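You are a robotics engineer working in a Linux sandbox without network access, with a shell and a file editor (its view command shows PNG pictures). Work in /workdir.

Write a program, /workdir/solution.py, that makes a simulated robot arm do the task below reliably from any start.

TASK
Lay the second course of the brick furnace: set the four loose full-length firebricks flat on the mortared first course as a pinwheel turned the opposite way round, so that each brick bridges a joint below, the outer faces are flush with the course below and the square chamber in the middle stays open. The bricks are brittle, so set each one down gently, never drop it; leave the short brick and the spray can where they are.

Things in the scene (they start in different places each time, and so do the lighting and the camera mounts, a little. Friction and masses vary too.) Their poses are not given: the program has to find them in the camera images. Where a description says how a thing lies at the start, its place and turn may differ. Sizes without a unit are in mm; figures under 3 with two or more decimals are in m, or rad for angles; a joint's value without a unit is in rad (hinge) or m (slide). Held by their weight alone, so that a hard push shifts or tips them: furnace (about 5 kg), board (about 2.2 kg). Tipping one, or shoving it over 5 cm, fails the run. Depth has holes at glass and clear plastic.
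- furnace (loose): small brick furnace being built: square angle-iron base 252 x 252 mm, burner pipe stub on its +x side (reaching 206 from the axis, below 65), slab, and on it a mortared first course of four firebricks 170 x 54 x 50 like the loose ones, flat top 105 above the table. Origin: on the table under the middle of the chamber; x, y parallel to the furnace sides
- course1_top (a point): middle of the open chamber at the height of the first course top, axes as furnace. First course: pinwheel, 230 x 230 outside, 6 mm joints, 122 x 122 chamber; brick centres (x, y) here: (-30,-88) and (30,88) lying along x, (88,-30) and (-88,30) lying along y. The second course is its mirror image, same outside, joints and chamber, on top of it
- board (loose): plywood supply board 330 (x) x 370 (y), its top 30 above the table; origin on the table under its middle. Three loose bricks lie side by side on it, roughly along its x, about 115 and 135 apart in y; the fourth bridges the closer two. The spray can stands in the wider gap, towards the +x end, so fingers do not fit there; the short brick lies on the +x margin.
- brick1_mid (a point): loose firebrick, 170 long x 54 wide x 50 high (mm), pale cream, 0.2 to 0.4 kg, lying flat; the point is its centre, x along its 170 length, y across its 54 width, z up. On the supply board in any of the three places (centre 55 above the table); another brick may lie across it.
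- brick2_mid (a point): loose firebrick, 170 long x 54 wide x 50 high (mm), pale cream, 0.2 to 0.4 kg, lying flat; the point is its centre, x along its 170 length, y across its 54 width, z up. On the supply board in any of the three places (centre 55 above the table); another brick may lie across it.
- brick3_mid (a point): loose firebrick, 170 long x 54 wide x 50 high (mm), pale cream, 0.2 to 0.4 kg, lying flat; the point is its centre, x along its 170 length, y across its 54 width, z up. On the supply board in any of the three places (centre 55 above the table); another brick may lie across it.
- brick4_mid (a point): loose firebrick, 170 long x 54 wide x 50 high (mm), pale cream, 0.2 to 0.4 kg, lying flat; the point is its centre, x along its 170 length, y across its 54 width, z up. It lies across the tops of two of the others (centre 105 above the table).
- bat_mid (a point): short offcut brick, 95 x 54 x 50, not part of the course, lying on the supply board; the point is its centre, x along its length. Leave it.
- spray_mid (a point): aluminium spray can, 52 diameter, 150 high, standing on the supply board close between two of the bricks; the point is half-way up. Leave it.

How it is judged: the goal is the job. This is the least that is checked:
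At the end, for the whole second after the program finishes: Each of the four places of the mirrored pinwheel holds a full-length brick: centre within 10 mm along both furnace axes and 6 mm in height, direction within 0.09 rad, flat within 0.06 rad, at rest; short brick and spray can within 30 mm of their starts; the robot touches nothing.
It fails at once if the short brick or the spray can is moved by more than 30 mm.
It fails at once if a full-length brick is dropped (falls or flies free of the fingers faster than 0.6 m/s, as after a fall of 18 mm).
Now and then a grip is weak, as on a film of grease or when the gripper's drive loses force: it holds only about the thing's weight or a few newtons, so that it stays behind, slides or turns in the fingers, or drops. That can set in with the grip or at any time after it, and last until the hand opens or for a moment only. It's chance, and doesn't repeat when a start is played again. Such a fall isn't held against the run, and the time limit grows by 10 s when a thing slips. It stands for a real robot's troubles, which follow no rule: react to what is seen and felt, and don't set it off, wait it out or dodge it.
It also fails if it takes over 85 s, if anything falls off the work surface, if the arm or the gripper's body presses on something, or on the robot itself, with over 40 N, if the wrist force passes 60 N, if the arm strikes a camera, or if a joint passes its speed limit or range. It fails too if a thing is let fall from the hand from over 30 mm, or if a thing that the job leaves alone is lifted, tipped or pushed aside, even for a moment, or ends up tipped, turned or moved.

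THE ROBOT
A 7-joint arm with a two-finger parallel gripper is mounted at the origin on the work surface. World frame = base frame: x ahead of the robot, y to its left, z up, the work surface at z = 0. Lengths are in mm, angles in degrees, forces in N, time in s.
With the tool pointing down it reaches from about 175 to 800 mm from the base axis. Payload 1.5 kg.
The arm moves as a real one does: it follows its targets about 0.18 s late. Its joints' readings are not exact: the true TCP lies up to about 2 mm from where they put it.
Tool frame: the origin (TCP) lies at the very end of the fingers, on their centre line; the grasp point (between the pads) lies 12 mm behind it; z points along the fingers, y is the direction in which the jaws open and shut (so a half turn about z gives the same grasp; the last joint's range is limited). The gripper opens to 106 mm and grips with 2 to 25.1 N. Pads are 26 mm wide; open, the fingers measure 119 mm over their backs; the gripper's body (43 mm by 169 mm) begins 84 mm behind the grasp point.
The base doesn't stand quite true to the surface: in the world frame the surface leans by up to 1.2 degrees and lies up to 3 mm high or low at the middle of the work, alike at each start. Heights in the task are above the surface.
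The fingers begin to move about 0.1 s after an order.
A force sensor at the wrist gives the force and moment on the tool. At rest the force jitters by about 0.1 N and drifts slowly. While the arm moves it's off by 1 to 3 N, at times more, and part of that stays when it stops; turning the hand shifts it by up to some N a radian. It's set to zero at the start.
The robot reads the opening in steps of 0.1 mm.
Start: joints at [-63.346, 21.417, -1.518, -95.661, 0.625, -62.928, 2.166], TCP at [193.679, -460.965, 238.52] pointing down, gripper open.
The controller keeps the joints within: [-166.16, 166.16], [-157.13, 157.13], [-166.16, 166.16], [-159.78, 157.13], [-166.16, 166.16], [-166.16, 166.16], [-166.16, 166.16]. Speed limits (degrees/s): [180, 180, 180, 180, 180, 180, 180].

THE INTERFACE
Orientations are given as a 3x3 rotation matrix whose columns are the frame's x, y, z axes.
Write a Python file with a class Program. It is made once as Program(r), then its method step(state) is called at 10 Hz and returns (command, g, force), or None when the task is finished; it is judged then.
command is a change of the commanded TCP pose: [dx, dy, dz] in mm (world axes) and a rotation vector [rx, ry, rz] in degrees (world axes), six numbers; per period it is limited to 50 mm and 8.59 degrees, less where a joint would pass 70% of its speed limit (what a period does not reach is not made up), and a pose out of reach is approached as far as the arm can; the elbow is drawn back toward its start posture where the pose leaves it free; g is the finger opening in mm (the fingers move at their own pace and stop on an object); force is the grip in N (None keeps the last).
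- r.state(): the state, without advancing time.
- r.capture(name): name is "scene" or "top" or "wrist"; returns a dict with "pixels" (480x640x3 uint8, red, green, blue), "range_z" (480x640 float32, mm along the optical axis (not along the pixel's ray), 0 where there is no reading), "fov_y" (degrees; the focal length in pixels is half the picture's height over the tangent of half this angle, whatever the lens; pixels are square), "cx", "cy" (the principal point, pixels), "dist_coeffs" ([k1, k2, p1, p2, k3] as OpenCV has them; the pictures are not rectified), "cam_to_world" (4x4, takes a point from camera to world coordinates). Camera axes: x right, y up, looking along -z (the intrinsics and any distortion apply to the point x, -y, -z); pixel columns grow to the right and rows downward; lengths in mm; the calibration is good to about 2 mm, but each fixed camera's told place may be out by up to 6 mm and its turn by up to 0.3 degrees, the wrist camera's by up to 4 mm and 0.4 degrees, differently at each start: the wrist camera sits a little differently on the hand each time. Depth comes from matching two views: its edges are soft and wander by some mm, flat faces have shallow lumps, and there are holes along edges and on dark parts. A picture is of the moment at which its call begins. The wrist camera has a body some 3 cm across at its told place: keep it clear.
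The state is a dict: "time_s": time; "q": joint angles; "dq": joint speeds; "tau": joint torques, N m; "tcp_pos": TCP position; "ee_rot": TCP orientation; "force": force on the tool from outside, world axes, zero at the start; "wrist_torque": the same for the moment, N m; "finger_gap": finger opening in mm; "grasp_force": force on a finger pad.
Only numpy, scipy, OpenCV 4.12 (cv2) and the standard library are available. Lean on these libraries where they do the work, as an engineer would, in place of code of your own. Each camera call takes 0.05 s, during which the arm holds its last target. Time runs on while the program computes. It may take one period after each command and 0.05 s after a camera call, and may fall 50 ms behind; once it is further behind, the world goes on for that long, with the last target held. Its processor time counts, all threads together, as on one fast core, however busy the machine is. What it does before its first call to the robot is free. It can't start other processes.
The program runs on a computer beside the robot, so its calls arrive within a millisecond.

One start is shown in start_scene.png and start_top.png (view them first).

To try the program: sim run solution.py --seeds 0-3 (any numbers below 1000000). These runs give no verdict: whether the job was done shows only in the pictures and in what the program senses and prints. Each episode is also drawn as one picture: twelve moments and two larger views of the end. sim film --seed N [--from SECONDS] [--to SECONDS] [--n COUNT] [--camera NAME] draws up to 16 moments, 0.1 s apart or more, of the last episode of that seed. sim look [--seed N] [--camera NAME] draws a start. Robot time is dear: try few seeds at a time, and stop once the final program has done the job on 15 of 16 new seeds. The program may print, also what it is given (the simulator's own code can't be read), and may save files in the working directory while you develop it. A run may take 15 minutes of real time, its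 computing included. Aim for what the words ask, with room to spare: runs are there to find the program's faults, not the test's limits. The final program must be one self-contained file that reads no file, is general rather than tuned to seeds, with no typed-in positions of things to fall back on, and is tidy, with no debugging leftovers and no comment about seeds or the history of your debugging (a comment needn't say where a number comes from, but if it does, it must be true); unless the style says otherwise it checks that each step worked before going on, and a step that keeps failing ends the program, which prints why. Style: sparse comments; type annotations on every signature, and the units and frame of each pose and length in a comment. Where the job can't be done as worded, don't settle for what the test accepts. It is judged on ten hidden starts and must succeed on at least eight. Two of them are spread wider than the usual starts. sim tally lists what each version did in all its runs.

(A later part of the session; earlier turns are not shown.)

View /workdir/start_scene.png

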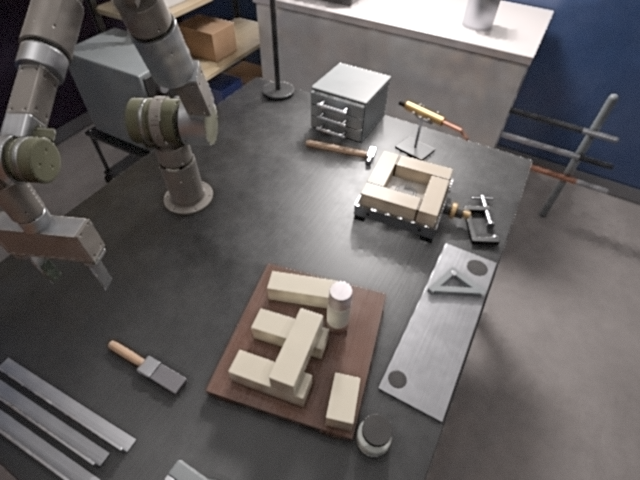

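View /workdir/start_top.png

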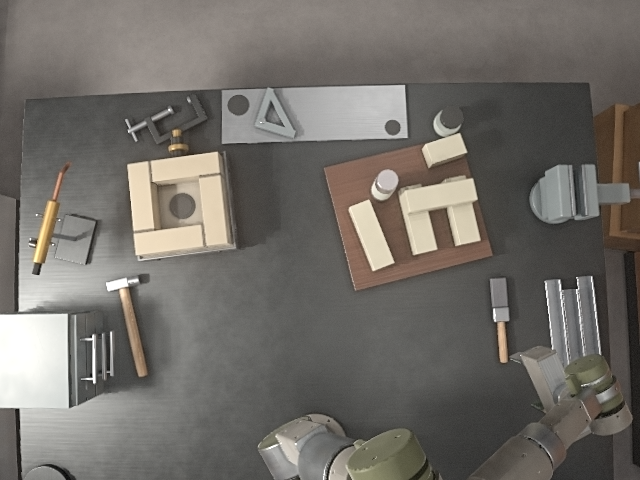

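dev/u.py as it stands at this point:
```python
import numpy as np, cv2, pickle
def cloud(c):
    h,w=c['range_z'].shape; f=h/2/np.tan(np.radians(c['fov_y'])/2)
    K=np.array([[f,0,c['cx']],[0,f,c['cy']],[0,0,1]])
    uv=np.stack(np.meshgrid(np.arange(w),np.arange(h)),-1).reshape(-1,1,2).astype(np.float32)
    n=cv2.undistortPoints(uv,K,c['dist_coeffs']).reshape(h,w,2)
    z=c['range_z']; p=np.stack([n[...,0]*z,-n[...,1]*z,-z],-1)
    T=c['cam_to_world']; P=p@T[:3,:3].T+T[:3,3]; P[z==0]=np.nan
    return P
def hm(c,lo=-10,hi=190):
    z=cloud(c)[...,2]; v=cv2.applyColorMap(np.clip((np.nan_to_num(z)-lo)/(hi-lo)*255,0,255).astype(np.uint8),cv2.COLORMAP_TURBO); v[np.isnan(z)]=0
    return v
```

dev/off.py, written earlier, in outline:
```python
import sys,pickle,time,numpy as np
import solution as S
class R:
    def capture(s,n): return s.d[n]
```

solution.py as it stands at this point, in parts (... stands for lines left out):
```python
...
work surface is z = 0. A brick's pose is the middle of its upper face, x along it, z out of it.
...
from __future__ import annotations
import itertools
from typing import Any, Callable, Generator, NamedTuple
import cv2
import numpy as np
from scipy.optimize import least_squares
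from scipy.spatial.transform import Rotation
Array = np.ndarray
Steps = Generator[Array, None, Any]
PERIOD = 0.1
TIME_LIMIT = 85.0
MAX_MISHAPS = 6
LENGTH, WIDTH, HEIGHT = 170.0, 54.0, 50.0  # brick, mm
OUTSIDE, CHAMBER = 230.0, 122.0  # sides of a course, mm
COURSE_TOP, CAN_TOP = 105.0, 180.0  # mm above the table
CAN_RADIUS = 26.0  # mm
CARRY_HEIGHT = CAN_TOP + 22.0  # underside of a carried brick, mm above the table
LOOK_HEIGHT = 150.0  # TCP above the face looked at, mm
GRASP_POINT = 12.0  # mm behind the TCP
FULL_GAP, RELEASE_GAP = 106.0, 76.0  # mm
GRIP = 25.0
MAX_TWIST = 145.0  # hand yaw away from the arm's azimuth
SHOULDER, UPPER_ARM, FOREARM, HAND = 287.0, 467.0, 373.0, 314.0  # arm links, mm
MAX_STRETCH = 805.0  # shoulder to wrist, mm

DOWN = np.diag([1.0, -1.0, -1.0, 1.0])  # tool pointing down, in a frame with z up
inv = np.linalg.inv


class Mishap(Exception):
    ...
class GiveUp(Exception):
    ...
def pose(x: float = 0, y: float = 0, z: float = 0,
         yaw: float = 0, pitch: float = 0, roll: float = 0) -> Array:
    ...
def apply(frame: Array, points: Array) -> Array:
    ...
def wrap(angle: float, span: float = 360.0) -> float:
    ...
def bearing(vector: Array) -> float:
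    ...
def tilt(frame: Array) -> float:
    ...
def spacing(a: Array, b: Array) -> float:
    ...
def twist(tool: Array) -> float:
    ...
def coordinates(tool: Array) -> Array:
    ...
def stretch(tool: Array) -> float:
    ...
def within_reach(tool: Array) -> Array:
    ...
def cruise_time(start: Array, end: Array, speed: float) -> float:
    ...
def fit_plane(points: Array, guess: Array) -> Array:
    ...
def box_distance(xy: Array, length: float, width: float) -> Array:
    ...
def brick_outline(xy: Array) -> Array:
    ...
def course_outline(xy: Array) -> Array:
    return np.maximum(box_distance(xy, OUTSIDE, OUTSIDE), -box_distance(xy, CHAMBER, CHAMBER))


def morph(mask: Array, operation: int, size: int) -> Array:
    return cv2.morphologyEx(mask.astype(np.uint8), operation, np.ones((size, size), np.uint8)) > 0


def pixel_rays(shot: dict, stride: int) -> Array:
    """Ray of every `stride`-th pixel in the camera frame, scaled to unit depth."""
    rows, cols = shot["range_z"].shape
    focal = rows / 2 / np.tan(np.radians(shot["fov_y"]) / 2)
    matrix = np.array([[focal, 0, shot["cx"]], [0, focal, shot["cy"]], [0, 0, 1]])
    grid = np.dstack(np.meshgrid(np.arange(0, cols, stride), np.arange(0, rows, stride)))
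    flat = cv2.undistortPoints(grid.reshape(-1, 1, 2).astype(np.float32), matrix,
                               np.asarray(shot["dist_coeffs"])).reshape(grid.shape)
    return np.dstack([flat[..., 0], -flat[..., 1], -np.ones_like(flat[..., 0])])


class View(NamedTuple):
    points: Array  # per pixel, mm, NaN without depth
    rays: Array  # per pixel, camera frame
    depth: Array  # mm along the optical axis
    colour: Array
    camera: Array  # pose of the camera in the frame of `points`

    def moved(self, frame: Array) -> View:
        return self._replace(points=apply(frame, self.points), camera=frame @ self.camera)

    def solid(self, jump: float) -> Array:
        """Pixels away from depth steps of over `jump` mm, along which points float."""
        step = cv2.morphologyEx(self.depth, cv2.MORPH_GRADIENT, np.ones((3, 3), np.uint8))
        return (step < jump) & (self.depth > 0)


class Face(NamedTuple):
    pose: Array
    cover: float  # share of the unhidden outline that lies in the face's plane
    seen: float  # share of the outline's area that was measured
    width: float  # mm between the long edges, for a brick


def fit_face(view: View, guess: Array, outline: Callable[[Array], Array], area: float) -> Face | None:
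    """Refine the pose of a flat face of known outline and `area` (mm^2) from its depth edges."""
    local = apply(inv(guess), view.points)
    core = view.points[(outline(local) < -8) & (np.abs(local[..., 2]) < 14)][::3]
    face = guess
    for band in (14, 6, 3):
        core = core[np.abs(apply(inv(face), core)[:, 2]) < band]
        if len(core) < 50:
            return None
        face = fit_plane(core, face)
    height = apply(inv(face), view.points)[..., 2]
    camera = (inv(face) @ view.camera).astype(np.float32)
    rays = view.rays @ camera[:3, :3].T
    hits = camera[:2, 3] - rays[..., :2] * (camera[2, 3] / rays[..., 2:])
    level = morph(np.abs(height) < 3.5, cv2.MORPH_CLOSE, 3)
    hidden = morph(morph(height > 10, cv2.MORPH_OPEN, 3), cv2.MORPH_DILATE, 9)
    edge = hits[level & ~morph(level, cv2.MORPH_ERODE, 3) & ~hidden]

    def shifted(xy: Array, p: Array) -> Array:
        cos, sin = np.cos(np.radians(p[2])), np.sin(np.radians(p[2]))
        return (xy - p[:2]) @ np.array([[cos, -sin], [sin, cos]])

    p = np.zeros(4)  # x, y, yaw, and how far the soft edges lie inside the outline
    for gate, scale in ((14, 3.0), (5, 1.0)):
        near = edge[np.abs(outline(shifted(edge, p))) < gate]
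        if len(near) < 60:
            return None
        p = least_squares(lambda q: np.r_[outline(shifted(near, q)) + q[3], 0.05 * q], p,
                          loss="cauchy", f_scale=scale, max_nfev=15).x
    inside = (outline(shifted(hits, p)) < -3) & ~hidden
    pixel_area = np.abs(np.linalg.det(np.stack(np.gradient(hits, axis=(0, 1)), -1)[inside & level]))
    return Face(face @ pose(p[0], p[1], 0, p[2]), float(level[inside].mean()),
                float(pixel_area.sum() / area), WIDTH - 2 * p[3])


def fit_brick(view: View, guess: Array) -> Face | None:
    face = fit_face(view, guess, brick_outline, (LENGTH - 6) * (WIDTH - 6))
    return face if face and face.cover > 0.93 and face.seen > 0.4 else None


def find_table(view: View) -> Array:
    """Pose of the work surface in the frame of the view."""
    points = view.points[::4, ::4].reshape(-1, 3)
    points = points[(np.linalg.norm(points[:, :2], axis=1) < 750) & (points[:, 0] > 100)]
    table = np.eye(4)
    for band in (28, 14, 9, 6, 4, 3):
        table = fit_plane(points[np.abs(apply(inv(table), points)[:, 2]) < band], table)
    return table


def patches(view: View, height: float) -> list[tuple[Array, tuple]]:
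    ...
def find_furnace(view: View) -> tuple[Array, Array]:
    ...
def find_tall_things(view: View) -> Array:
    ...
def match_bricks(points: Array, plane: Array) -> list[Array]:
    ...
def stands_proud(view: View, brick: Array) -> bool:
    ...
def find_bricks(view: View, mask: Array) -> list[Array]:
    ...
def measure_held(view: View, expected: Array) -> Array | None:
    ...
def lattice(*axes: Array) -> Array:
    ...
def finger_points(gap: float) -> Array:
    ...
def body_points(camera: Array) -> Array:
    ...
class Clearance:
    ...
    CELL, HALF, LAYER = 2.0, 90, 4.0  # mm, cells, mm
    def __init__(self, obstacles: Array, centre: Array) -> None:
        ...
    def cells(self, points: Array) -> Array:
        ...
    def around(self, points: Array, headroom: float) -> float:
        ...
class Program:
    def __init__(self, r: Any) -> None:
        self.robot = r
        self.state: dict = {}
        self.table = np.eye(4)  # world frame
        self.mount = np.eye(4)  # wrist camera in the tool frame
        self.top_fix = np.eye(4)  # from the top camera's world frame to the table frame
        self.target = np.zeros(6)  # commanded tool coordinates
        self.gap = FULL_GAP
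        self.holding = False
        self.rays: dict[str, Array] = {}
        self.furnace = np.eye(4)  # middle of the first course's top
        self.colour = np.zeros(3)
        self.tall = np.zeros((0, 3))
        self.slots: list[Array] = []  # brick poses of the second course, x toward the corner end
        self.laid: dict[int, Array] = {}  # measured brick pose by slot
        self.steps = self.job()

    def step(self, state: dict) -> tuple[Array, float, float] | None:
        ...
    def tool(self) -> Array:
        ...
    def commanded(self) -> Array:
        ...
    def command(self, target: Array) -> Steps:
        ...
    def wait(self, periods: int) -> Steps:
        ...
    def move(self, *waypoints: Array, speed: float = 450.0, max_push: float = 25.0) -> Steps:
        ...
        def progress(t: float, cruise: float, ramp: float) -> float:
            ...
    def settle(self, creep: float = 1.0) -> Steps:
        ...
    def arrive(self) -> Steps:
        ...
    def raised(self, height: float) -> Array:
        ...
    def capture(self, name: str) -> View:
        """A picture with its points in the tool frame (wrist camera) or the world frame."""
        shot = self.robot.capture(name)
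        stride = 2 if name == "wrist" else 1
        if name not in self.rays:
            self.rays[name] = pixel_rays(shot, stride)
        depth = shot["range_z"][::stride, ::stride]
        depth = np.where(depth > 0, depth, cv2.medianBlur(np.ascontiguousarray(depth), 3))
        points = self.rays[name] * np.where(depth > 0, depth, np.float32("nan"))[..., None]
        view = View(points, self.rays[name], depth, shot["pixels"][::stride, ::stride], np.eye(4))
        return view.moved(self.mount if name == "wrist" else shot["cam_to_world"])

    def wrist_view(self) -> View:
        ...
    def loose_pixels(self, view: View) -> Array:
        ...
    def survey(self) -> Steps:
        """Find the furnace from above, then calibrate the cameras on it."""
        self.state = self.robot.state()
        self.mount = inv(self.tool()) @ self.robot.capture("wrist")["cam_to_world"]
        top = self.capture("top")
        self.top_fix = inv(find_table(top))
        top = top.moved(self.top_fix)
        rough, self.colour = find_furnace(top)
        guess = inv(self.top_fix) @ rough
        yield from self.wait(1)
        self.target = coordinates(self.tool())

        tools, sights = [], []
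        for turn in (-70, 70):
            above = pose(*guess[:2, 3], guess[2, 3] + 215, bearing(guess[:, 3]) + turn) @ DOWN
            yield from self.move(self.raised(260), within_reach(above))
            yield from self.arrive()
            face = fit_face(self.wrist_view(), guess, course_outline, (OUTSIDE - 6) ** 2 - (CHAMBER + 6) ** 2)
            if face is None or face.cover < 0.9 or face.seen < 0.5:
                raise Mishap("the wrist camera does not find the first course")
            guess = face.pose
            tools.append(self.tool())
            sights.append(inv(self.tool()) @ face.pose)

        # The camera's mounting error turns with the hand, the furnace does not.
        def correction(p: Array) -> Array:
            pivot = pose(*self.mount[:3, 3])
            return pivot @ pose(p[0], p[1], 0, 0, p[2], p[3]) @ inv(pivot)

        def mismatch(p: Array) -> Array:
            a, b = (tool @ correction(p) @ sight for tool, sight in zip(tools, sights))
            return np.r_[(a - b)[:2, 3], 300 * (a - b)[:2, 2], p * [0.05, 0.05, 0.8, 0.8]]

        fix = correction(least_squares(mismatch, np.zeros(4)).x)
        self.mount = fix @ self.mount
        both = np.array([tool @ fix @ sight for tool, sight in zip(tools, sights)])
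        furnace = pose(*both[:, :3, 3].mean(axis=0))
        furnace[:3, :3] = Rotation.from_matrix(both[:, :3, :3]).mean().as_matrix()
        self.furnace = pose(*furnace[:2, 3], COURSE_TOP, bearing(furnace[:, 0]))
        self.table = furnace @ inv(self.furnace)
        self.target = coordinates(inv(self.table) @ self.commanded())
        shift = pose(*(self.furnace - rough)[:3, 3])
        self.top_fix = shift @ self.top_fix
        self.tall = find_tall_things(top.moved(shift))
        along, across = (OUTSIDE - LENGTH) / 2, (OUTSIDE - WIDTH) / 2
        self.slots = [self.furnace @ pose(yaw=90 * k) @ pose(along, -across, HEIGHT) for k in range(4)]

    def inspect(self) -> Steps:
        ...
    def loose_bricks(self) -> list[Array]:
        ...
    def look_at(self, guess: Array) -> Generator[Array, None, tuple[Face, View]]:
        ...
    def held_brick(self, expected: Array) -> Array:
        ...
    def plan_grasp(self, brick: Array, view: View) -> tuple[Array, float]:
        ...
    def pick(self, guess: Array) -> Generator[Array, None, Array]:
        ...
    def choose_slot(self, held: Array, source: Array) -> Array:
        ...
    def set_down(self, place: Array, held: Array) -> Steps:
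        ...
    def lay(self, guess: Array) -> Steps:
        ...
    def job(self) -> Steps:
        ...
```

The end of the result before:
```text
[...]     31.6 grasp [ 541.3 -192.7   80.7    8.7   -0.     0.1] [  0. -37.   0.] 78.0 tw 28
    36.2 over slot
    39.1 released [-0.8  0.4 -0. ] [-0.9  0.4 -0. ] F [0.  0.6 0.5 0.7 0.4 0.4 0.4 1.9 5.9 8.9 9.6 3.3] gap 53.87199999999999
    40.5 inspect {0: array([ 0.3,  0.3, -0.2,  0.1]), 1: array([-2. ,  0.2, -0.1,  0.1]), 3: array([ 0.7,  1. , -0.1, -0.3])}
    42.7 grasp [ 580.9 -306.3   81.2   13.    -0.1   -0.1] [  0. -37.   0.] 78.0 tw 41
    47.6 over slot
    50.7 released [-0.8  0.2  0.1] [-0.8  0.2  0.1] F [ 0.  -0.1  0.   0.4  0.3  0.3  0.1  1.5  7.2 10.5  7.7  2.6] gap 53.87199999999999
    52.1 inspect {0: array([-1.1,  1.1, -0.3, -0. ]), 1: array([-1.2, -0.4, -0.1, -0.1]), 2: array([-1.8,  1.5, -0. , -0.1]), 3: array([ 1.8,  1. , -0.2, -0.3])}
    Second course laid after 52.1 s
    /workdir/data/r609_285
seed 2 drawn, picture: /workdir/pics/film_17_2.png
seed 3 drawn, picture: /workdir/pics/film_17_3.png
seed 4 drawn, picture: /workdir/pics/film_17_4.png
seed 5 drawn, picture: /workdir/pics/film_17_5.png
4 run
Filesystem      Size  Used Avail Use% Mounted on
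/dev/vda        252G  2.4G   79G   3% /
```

```bash
cd /workdir; ls data/r482_232 data/r570_222 | head -90; cat > dev/cl.py <<'E'
from u import *
import glob
fs=sorted(glob.glob('/workdir/data/r482_232/*inspect*'))[3:4]+sorted(glob.glob('/workdir/data/r570_222/*inspect*'))[-1:]+sorted(glob.glob('/workdir/data/r570_222/*held*'))[:1]+sorted(glob.glob('/workdir/data/r570_222/*held*'))[5:6]+sorted(glob.glob('/workdir/data/r570_222/*look*'))[2:4]
D=[pickle.load(open(f,'rb'))[2] for f in fs]
im=[d['pixels'][...,::-1] for d in D]
cv2.imwrite('/workdir/a.png',np.vstack([np.hstack(im[:3]),np.hstack([hm(d,60,290) for d in D[:3]]),np.hstack(im[3:])]))
E
cd dev; python3 cl.py
```

View /workdir/a.png

```text
data/r482_232:
000.05_wrist_survey.pkl
000.10_top_survey.pkl
003.50_wrist_survey.pkl
006.05_wrist_survey.pkl
006.10_top_loose_bricks.pkl
008.25_wrist_look_at.pkl
017.35_wrist_inspect.pkl
017.40_top_loose_bricks.pkl
019.54_wrist_look_at.pkl
028.59_wrist_inspect.pkl
028.64_top_loose_bricks.pkl
030.67_wrist_look_at.pkl
039.52_wrist_inspect.pkl
039.57_top_loose_bricks.pkl
042.48_wrist_look_at.pkl
051.83_wrist_inspect.pkl
052.62_wrist_inspect.pkl
052.73_top_loose_bricks.pkl
052.87_scene_loose_bricks.pkl
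053.69_wrist_inspect.pkl
053.74_top_loose_bricks.pkl
053.79_scene_loose_bricks.pkl
054.59_wrist_inspect.pkl
054.64_top_loose_bricks.pkl
054.75_scene_loose_bricks.pkl
055.50_wrist_inspect.pkl
055.55_top_loose_bricks.pkl
055.65_scene_loose_bricks.pkl
056.45_wrist_inspect.pkl
056.50_top_loose_bricks.pkl
056.60_scene_loose_bricks.pkl
057.41_wrist_inspect.pkl
057.46_top_loose_bricks.pkl
057.56_scene_loose_bricks.pkl
log.pkl

data/r570_222:
000.05_wrist_survey.pkl
000.10_top_survey.pkl
003.70_wrist_survey.pkl
006.35_wrist_survey.pkl
006.40_top_loose_bricks.pkl
008.41_wrist_look_at.pkl
013.51_wrist_inspect.pkl
013.56_top_loose_bricks.pkl
016.37_wrist_look_at.pkl
019.42_wrist_held_brick.pkl
020.97_wrist_held_brick.pkl
021.82_wrist_held_brick.pkl
022.87_wrist_held_brick.pkl
025.42_wrist_inspect.pkl
025.47_top_loose_bricks.pkl
027.48_wrist_look_at.pkl
030.82_wrist_held_brick.pkl
032.08_wrist_held_brick.pkl
032.92_wrist_held_brick.pkl
033.98_wrist_held_brick.pkl
036.52_wrist_inspect.pkl
036.58_top_loose_bricks.pkl
039.17_wrist_look_at.pkl
042.42_wrist_held_brick.pkl
043.58_wrist_held_brick.pkl
044.42_wrist_held_brick.pkl
045.48_wrist_held_brick.pkl
047.92_wrist_inspect.pkl
047.98_top_loose_bricks.pkl
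050.02_wrist_look_at.pkl
055.38_wrist_inspect.pkl
055.42_top_loose_bricks.pkl
057.48_wrist_look_at.pkl
060.73_wrist_held_brick.pkl
062.38_wrist_held_brick.pkl
063.83_wrist_held_brick.pkl
064.88_wrist_held_brick.pkl
067.42_wrist_inspect.pkl
068.22_wrist_inspect.pkl
068.33_top_loose_bricks.pkl
069.38_wrist_look_at.pkl
072.33_wrist_held_brick.pkl
072.47_wrist_held_brick.pkl
073.33_wrist_held_brick.pkl
074.38_wrist_held_brick.pkl
076.92_wrist_inspect.pkl
log.pkl
```

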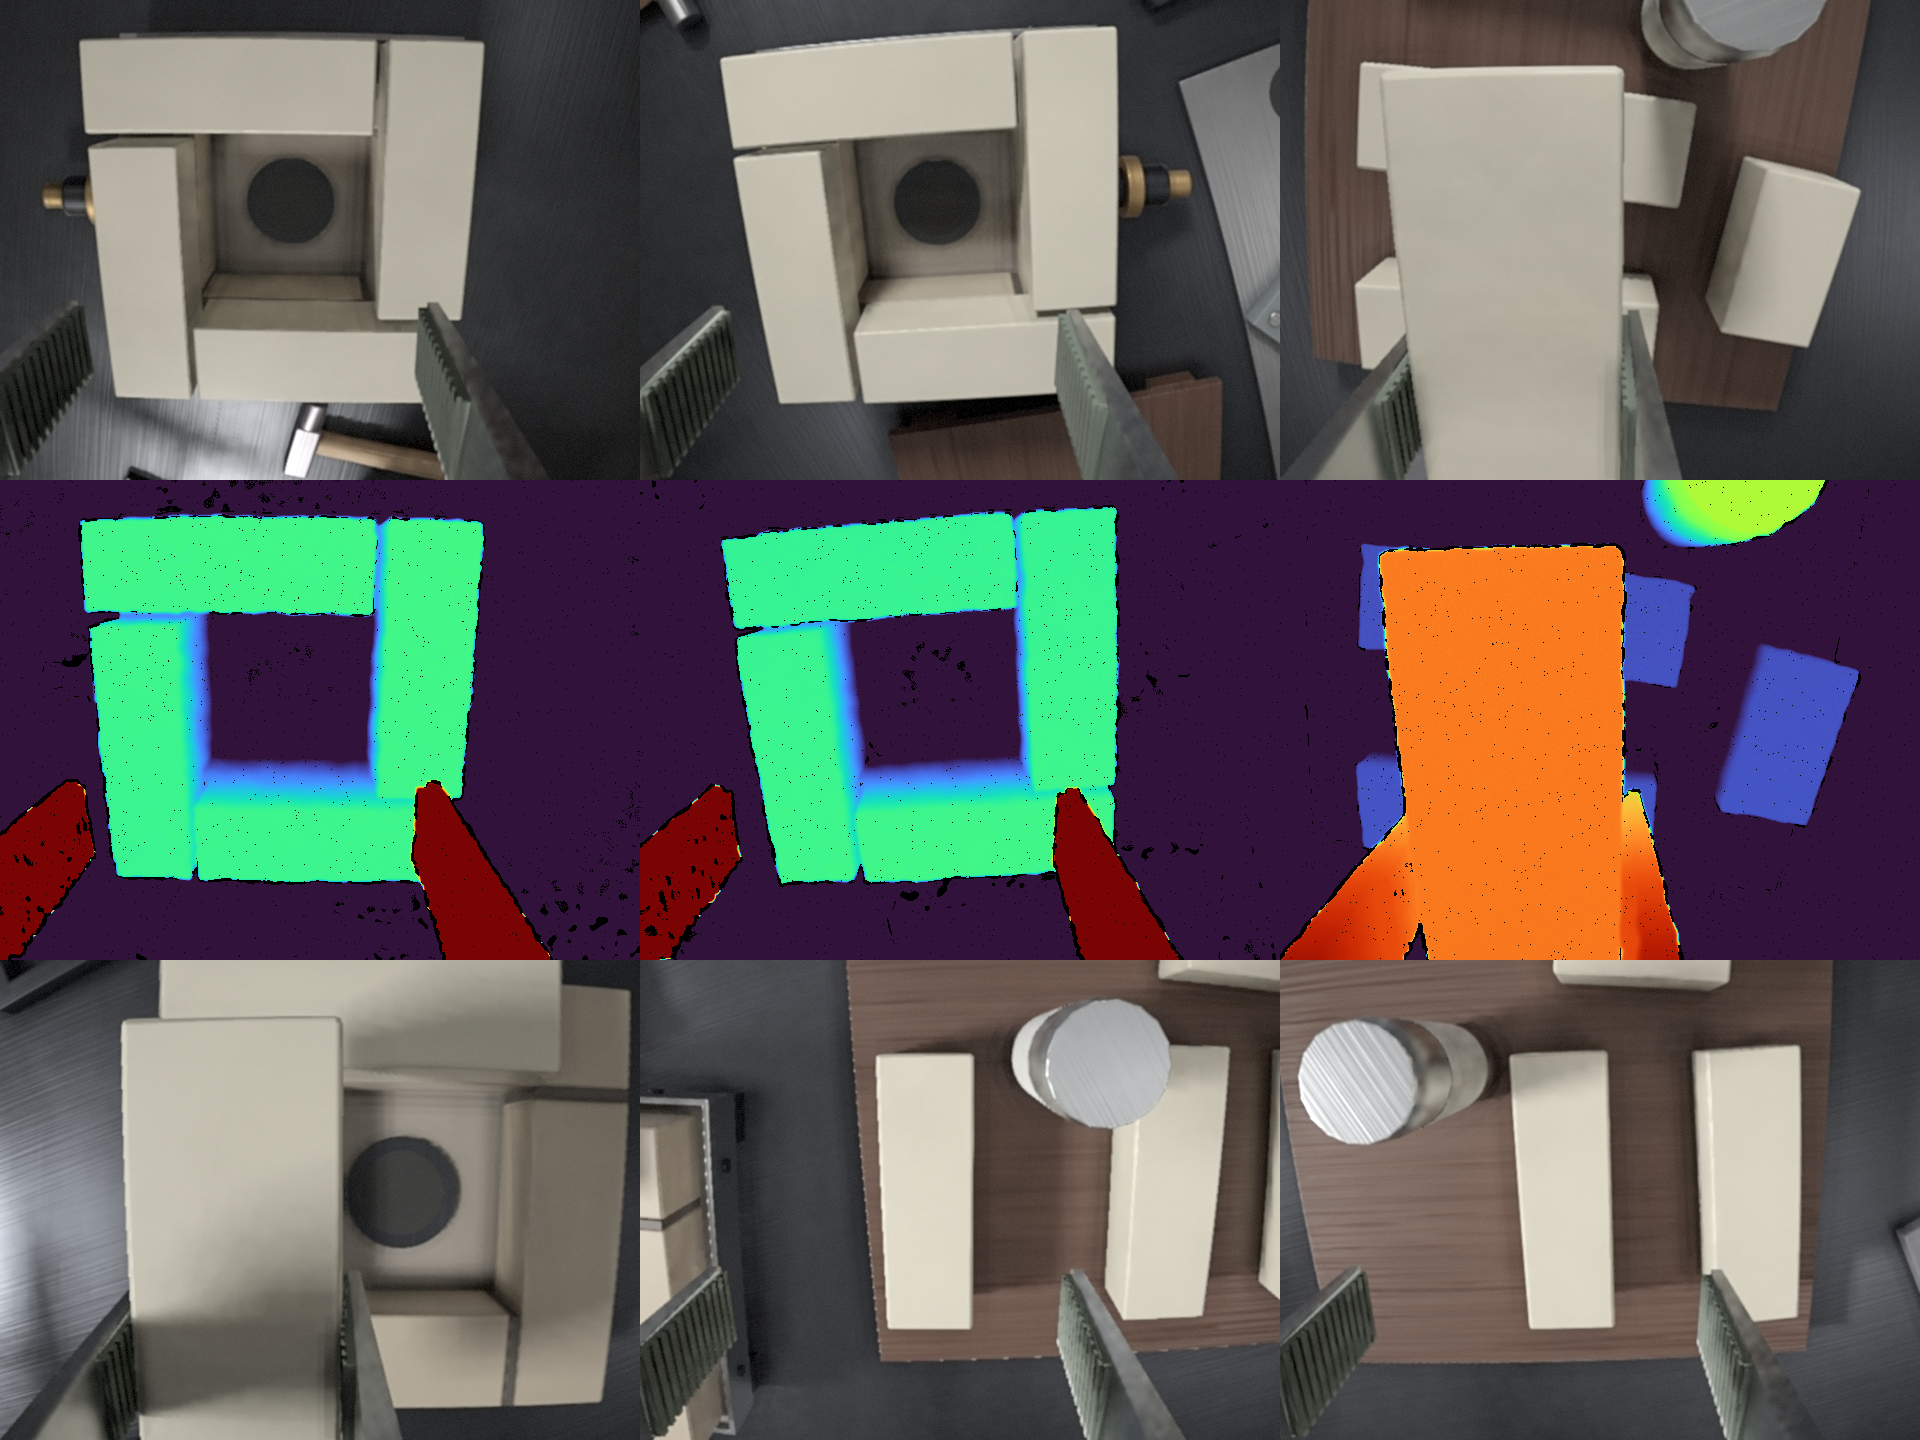

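```bash
cd /workdir; python3 - <<'E'
s=open('solution.py').read()
a=s.index("def pixel_rays"); b=s.index("class View")
s=s[:a]+'''class Lens:
    """A camera's intrinsics, with the ray of every `stride`-th pixel (camera frame, unit depth)."""

    def __init__(self, shot: dict, stride: int) -> None:
        rows, cols = shot["range_z"].shape
        focal = rows / 2 / np.tan(np.radians(shot["fov_y"]) / 2)
        self.matrix = np.array([[focal, 0, shot["cx"]], [0, focal, shot["cy"]], [0, 0, 1]])
        self.distortion = np.asarray(shot["dist_coeffs"])
        self.stride = stride
        grid = np.dstack(np.meshgrid(np.arange(0, cols, stride), np.arange(0, rows, stride)))
        flat = cv2.undistortPoints(grid.reshape(-1, 1, 2).astype(np.float32), self.matrix,
                                   self.distortion).reshape(grid.shape)
        self.rays = np.dstack([flat[..., 0], -flat[..., 1], -np.ones_like(flat[..., 0])])

    def project(self, points: Array) -> Array:
        """Full-size pixel coordinates of points in the camera frame."""
        pixels, _ = cv2.projectPoints(points.reshape(-1, 3) * [1.0, -1.0, -1.0], np.zeros(3), np.zeros(3),
                                      self.matrix, self.distortion)
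        return pixels.reshape(*points.shape[:-1], 2).astype(np.float32)


'''+s[b:]
s=s.replace("""    rays: Array  # per pixel, camera frame
    depth: Array  # mm along the optical axis
    colour: Array
""","""    depth: Array  # mm along the optical axis
    colour: Array
    grey: Array  # full size
    lens: Lens
""")
s=s.replace("view.rays @","view.lens.rays @")
s=s.replace("self.rays: dict[str, Array] = {}","self.lenses: dict[str, Lens] = {}")
a=s.index('        stride = 2 if name'); b=s.index('        return view.moved(self.mount if')
s=s[:a]+'''        if name not in self.lenses:
            self.lenses[name] = Lens(shot, 2 if name == "wrist" else 1)
        lens = self.lenses[name]
        depth, colour = (np.ascontiguousarray(shot[key][::lens.stride, ::lens.stride]) for key in ("range_z", "pixels"))
        depth = np.where(depth > 0, depth, cv2.medianBlur(depth, 3))
        points = lens.rays * np.where(depth > 0, depth, np.float32("nan"))[..., None]
        view = View(points, depth, colour, shot["pixels"][..., 1].astype(np.float32), lens, np.eye(4))
'''+s[b:]
a=s.index("def fit_face"); b=s.index("def find_table")
s=s[:a]+'''def snap_to_edges(view: View, face: Array, size: tuple[float, float], hidden: Array) -> Array:
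    """Move a bright rectangular face of `size` (mm) onto its silhouette edges in the picture."""
    across = np.arange(-5, 5.01, 0.25)  # mm outward from an edge
    equations, shifts = [], []
    for side in range(4):
        reach, half = size[side % 2] / 2, size[1 - side % 2] / 2
        turn = pose(yaw=90 * side)
        to_camera = inv(view.camera) @ face @ turn
        if inv(to_camera)[0, 3] > reach + 2:
            continue  # the side face shows here and masks the edge
        along = np.linspace(5 - half, half - 5, 3 * int(half / 3))
        x, y = np.meshgrid(reach + across, along)
        pixels = view.lens.project(apply(to_camera, np.dstack([x, y, 0 * x])))
        grey = cv2.remap(view.grey, pixels, None, cv2.INTER_LINEAR)
        unseen = cv2.remap(hidden.astype(np.uint8), pixels / view.lens.stride, None, cv2.INTER_NEAREST, borderValue=1)
        fall = -cv2.Sobel(grey.reshape(-1, 3, len(across)).mean(axis=1), cv2.CV_32F, 1, 0, ksize=1)
        fall = cv2.GaussianBlur(fall, (7, 1), 0)
        for profile, blind, place in zip(fall, unseen.reshape(len(fall), -1).any(axis=1), along[1::3]):
            if not blind and profile.max() > 6:
                equations.append([*turn[:2, 0], -np.radians(place)])
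                shifts.append(across[profile.argmax()])
    if not shifts:
        return face
    x, y, yaw = least_squares(lambda p: np.r_[np.array(equations) @ p - shifts, 0.1 * p], np.zeros(3),
                              loss="soft_l1", f_scale=0.4).x
    return face @ pose(x, y, 0, yaw)


def fit_face(view: View, guess: Array, outline: Callable[[Array], Array], size: tuple[float, float]) -> Face | None:
    """Refine the pose of a flat face, given its outline and outer `size` (mm)."""
    local = apply(inv(guess), view.points)
    core = view.points[(outline(local) < -8) & (np.abs(local[..., 2]) < 14)][::3]
    face = guess
    for band in (14, 6, 3):
        core = core[np.abs(apply(inv(face), core)[:, 2]) < band]
        if len(core) < 50:
            return None
        face = fit_plane(core, face)
    height = apply(inv(face), view.points)[..., 2]
    camera = (inv(face) @ view.camera).astype(np.float32)
    rays = view.lens.rays @ camera[:3, :3].T
    hits = camera[:2, 3] - rays[..., :2] * (camera[2, 3] / rays[..., 2:])
    level = morph(np.abs(height) < 3.5, cv2.MORPH_CLOSE, 3)
    hidden = morph(morph(height > 10, cv2.MORPH_OPEN, 3), cv2.MORPH_DILATE, 9)
    edge = hits[level & ~morph(level, cv2.MORPH_ERODE, 3) & ~hidden]

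    def shifted(xy: Array, p: Array) -> Array:
        cos, sin = np.cos(np.radians(p[2])), np.sin(np.radians(p[2]))
        return (xy - p[:2]) @ np.array([[cos, -sin], [sin, cos]])

    p = np.zeros(3)  # x, y, yaw
    for gate, scale in ((14, 3.0), (5, 1.0)):
        near = edge[np.abs(outline(shifted(edge, p)) + EDGE_INSET) < gate]
        if len(near) < 60:
            return None
        p = least_squares(lambda q: np.r_[outline(shifted(near, q)) + EDGE_INSET, 0.05 * q], p,
                          loss="cauchy", f_scale=scale, max_nfev=15).x
    inside = (outline(shifted(hits, p)) < -4) & ~hidden
    if not inside.any():
        return None
    pixel_area = np.abs(np.linalg.det(np.stack(np.gradient(hits, axis=(0, 1)), -1)[inside & level]))
    area = np.sum(outline(np.dstack(np.mgrid[-120:120, -120:120]) + 0.5) < -4)
    return Face(snap_to_edges(view, face @ pose(p[0], p[1], 0, p[2]), size, hidden),
                float(level[inside].mean()), float(pixel_area.sum() / area))


def fit_brick(view: View, guess: Array) -> Face | None:
    face = fit_face(view, guess, brick_outline, (LENGTH, WIDTH))
    return face if face and face.cover > 0.93 and face.seen > 0.4 else None


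'''+s[b:]
s=s.replace("    width: float  # mm between the long edges, for a brick\n","")
s=s.replace("GRIP = 25.0\n","GRIP = 25.0\nEDGE_INSET = 2.0  # mm by which soft depth edges shrink a face seen from above\n")
s=s.replace("(OUTSIDE - 6) ** 2 - (CHAMBER + 6) ** 2","(OUTSIDE, OUTSIDE)")
open('solution.py','w').write(s)
E
cat > dev/re.py <<'E'
E
rm dev/re.py; cat > dev/rp.py <<'E'
from off import *
import glob
np.set_printoptions(precision=1)
def load(d):
    log,a=pickle.load(open(d+'/log.pkl','rb')); r=R(); p=S.Program(r); p.__dict__.update(a); return p,r,log
def view(p,r,f,tool=True):
    n,st,sh,_=pickle.load(open(f,'rb')); r.d={n:sh}; p.state=st; v=p.capture(n)
    return (v.moved(p.tool()) if tool else v) if n=='wrist' else v.moved(p.top_fix)
if __name__=='__main__':
  sn=S.snap_to_edges
  for d in sys.argv[1:]:
    p,r,log=load(d); print(d)
    for f in sorted(glob.glob(d+'/*wrist_survey*'))[1:]:
        fc=S.fit_face(view(p,r,f),p.furnace,S.course_outline,(230,230)); print('  furn',c6(S.inv(p.furnace)@fc.pose)[:4])
    for f in sorted(glob.glob(d+'/*inspect*'))[:7]:
        v=view(p,r,f); o=[]
        for sl in p.slots:
            fc=S.fit_face(v,sl,S.brick_outline,(170,54))
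            o.append(f'{c6(S.inv(sl)@fc.pose)[[0,1,3]]} {fc.cover:.2f} {fc.seen:.2f}' if fc else '-')
        print('  ',f.split('/')[-1][:6],' | '.join(o))
    for f in sorted(glob.glob(d+'/*look*')):
        v=view(p,r,f); b=min(S.find_bricks(v,p.loose_pixels(v)),key=lambda b:S.spacing(b,p.tool()),default=None)
        if b is None: continue
        S.snap_to_edges=lambda v,f,*a:f; f0=S.fit_brick(v,b); S.snap_to_edges=sn; f1=S.fit_brick(v,b)
        print('   look colour-depth in tool',p.tool()[:3,:3].T@(f1.pose-f0.pose)[:3,3])
    for f in sorted(glob.glob(d+'/*held*'))[::4]:
        v=view(p,r,f,False); h=S.measure_held(v,S.pose(z=-37)@S.DOWN); h1=sn(v,h,(170,54),np.zeros((240,320),bool)); print('   held',c6(h@S.DOWN),c6(S.inv(h)@h1)[[0,1,3]])
E
cd dev; python3 rp.py ../data/r*
```

```text
../data/r482_232
  furn [ 0.1  0.7 -0.1 -0. ]
  furn [-0.1 -0.2 -0.   0.1]
   017.35 - | [2.  0.1 0. ] 1.00 0.96 | - | -
   028.59 - | [ 2.2 -0.2  0. ] 1.00 1.00 | [-2.1 -1.7 -0.1] 1.00 1.00 | -
   039.52 [ 1.8  1.8 -0.2] 1.00 0.91 | [ 2.7 -1.2 -0. ] 1.00 1.00 | [-2.2 -2.  -0. ] 1.00 0.99 | -
   051.83 [ 2.1  1.5 -0.3] 1.00 1.00 | [ 1.8 -0.8  0. ] 1.00 1.00 | [-5.1 -1.9 -0. ] 0.98 0.84 | [-1.4  1.3 -0. ] 1.00 0.95
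   052.62 [ 2.   1.5 -0.2] 1.00 1.00 | [ 1.8 -0.3  0.2] 1.00 0.99 | [-2.5 -1.8 -0.2] 1.00 0.73 | [-1.  1.  0.] 1.00 0.94
   053.69 [ 1.9  1.5 -0.2] 1.00 1.00 | [ 1.8 -0.2  0.1] 1.00 0.98 | [-4.6 -1.6 -0. ] 0.97 0.76 | [-1.3  0.9  0.1] 1.00 0.94
   054.59 [ 2.   1.5 -0.2] 1.00 1.00 | [ 1.8 -0.2  0.2] 1.00 0.97 | [-4.6 -1.8 -0. ] 0.98 0.77 | [-1.3  0.9  0.1] 1.00 0.93
   look colour-depth in tool [-0.2  0.4 -0. ]
   look colour-depth in tool [-0.3 -0.1  0. ]
   look colour-depth in tool [-0.2 -0.   0. ]
   look colour-depth in tool [-0.1 -0.2 -0. ]
../data/r550_320
  furn [ 0.6  0.3 -0.  -0.2]
  furn [ 0.1 -0.1  0.  -0. ]
   018.47 - | - | [-2.5  1.2 -0.1] 1.00 1.00 | -
   030.68 - | [ 0.7 -0.7  0.1] 1.00 1.00 | [-1.7  0.2  0. ] 1.00 0.74 | -
   041.69 - | [ 0.4 -0.8  0.1] 1.00 0.98 | [-8.9  0.4 -0. ] 0.97 0.90 | [ 1.1  1.  -0.4] 1.00 0.90
   042.44 - | [ 0.3 -0.6  0.2] 1.00 0.89 | [-8.7  0.5  0. ] 0.97 0.81 | [ 1.   0.7 -0.3] 1.00 0.89
   051.94 - | [ 0.2 -1.3 -0.1] 1.00 1.00 | [-1.9  1.   0. ] 1.00 1.00 | [ 2.2  0.4 -0.3] 1.00 0.72
   064.09 [-1.1  1.3 -0.1] 1.00 1.00 | [-7.7 -0.6  0.4] 0.96 0.89 | [-2.8  0.3  0.1] 1.00 0.88 | [ 1.1  1.1 -0.4] 1.00 1.00
   064.84 [-1.   1.  -0.1] 1.00 0.88 | [-8.1 -0.8  0.4] 0.96 0.82 | [-3.   0.7  0.2] 1.00 0.85 | [ 1.5  1.1 -0.4] 1.00 1.00
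   look colour-depth in tool [ 2.4 -0.5 -0. ]
   look colour-depth in tool [-0.4 -0.2  0. ]
   look colour-depth in tool [-0.6 -0.4 -0. ]
   look colour-depth in tool [-0.3 -0.4 -0. ]
../data/r570_222
  furn [ 0.2 -0.1  0.  -0.2]
  furn [ 0.4  0.1 -0.1 -0. ]
   013.51 - | - | - | -
   025.42 [2.  0.8 0.1] 1.00 0.96 | - | - | -
   036.52 [ 1.7  0.1 -0. ] 1.00 1.00 | [-1.8 -0.5 -0.2] 1.00 1.00 | - | -
   047.92 [ 1.9 -0.1 -0.2] 1.00 1.00 | [-2.  -0.8 -0.1] 1.00 1.00 | - | [-0.5  1.4 -0. ] 1.00 0.92
   055.38 [ 2.6  0.1 -0. ] 1.00 0.95 | [-2.  -1.2  0. ] 1.00 1.00 | - | [ 0.   1.2 -0.2] 1.00 0.87
   067.42 [1.5 0.2 0.1] 1.00 0.99 | [-1.4 -2.   0.1] 1.00 1.00 | [-3.3  1.8 -0.2] 1.00 1.00 | [ 0.5  0.9 -0.3] 1.00 0.75
   068.22 [1.7 0.6 0.2] 1.00 1.00 | [-1.  -2.1 -0.1] 1.00 1.00 | [-3.7  1.3 -0.2] 1.00 1.00 | [-0.5  1.  -0.2] 1.00 0.73
   look colour-depth in tool [ 0.2  0.  -0. ]
   look colour-depth in tool [-0.2 -0.2  0. ]
   look colour-depth in tool [ 0.2 -0.1 -0. ]
   look colour-depth in tool [ 0.2 -0.1 -0. ]
   look colour-depth in tool [-0.1 -0.1  0. ]
   look colour-depth in tool [ 0.3 -0.  -0. ]
   held [ -2.1   0.  -36.4   0.   -0.    0. ] [ 0.8 -0.3  0.6]
   held [  2.7   0.  -36.6   0.  -10.    0. ] [-0.1 -0.2 -0. ]
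   held [ -0.9   0.  -36.6   0.   -0.    0. ] [ 0.4 -0.3  0.1]
   held [ -0.9   0.  -36.7   0.   -0.    0. ] [ 0.4 -0.2 -0. ]
   held [ -2.3   0.  -36.4   0.   -0.1   0. ] [ 0.6  1.1 -1.2]
../data/r609_285
  furn [ 0.7 -0.8 -0.  -0.3]
  furn [-0.3  0.   0.   0. ]
   018.17 [ 0.8  0.5 -0. ] 1.00 0.92 | - | - | -
   029.58 [ 1.4  0.9 -0.1] 1.00 1.00 | [-0.1 -1.8 -0.2] 1.00 1.00 | - | -
   040.58 [ 1.  -0.3 -0.4] 1.00 1.00 | [-0.8 -1.5 -0.2] 1.00 0.98 | - | [ 1.   0.8 -0.3] 1.00 0.90
   052.13 [ 0.6 -0.  -0.1] 1.00 0.95 | [-1.3 -0.9 -0.2] 1.00 1.00 | [-1.4  0.6 -0.3] 1.00 1.00 | [ 1.5 -0.1 -0.2] 1.00 0.74
   look colour-depth in tool [ 0.2  0.3 -0. ]
   look colour-depth in tool [ 0.3 -0.2 -0. ]
   look colour-depth in tool [ 0.1 -0.2  0. ]
   look colour-depth in tool [ 0.3 -0.2 -0. ]
```

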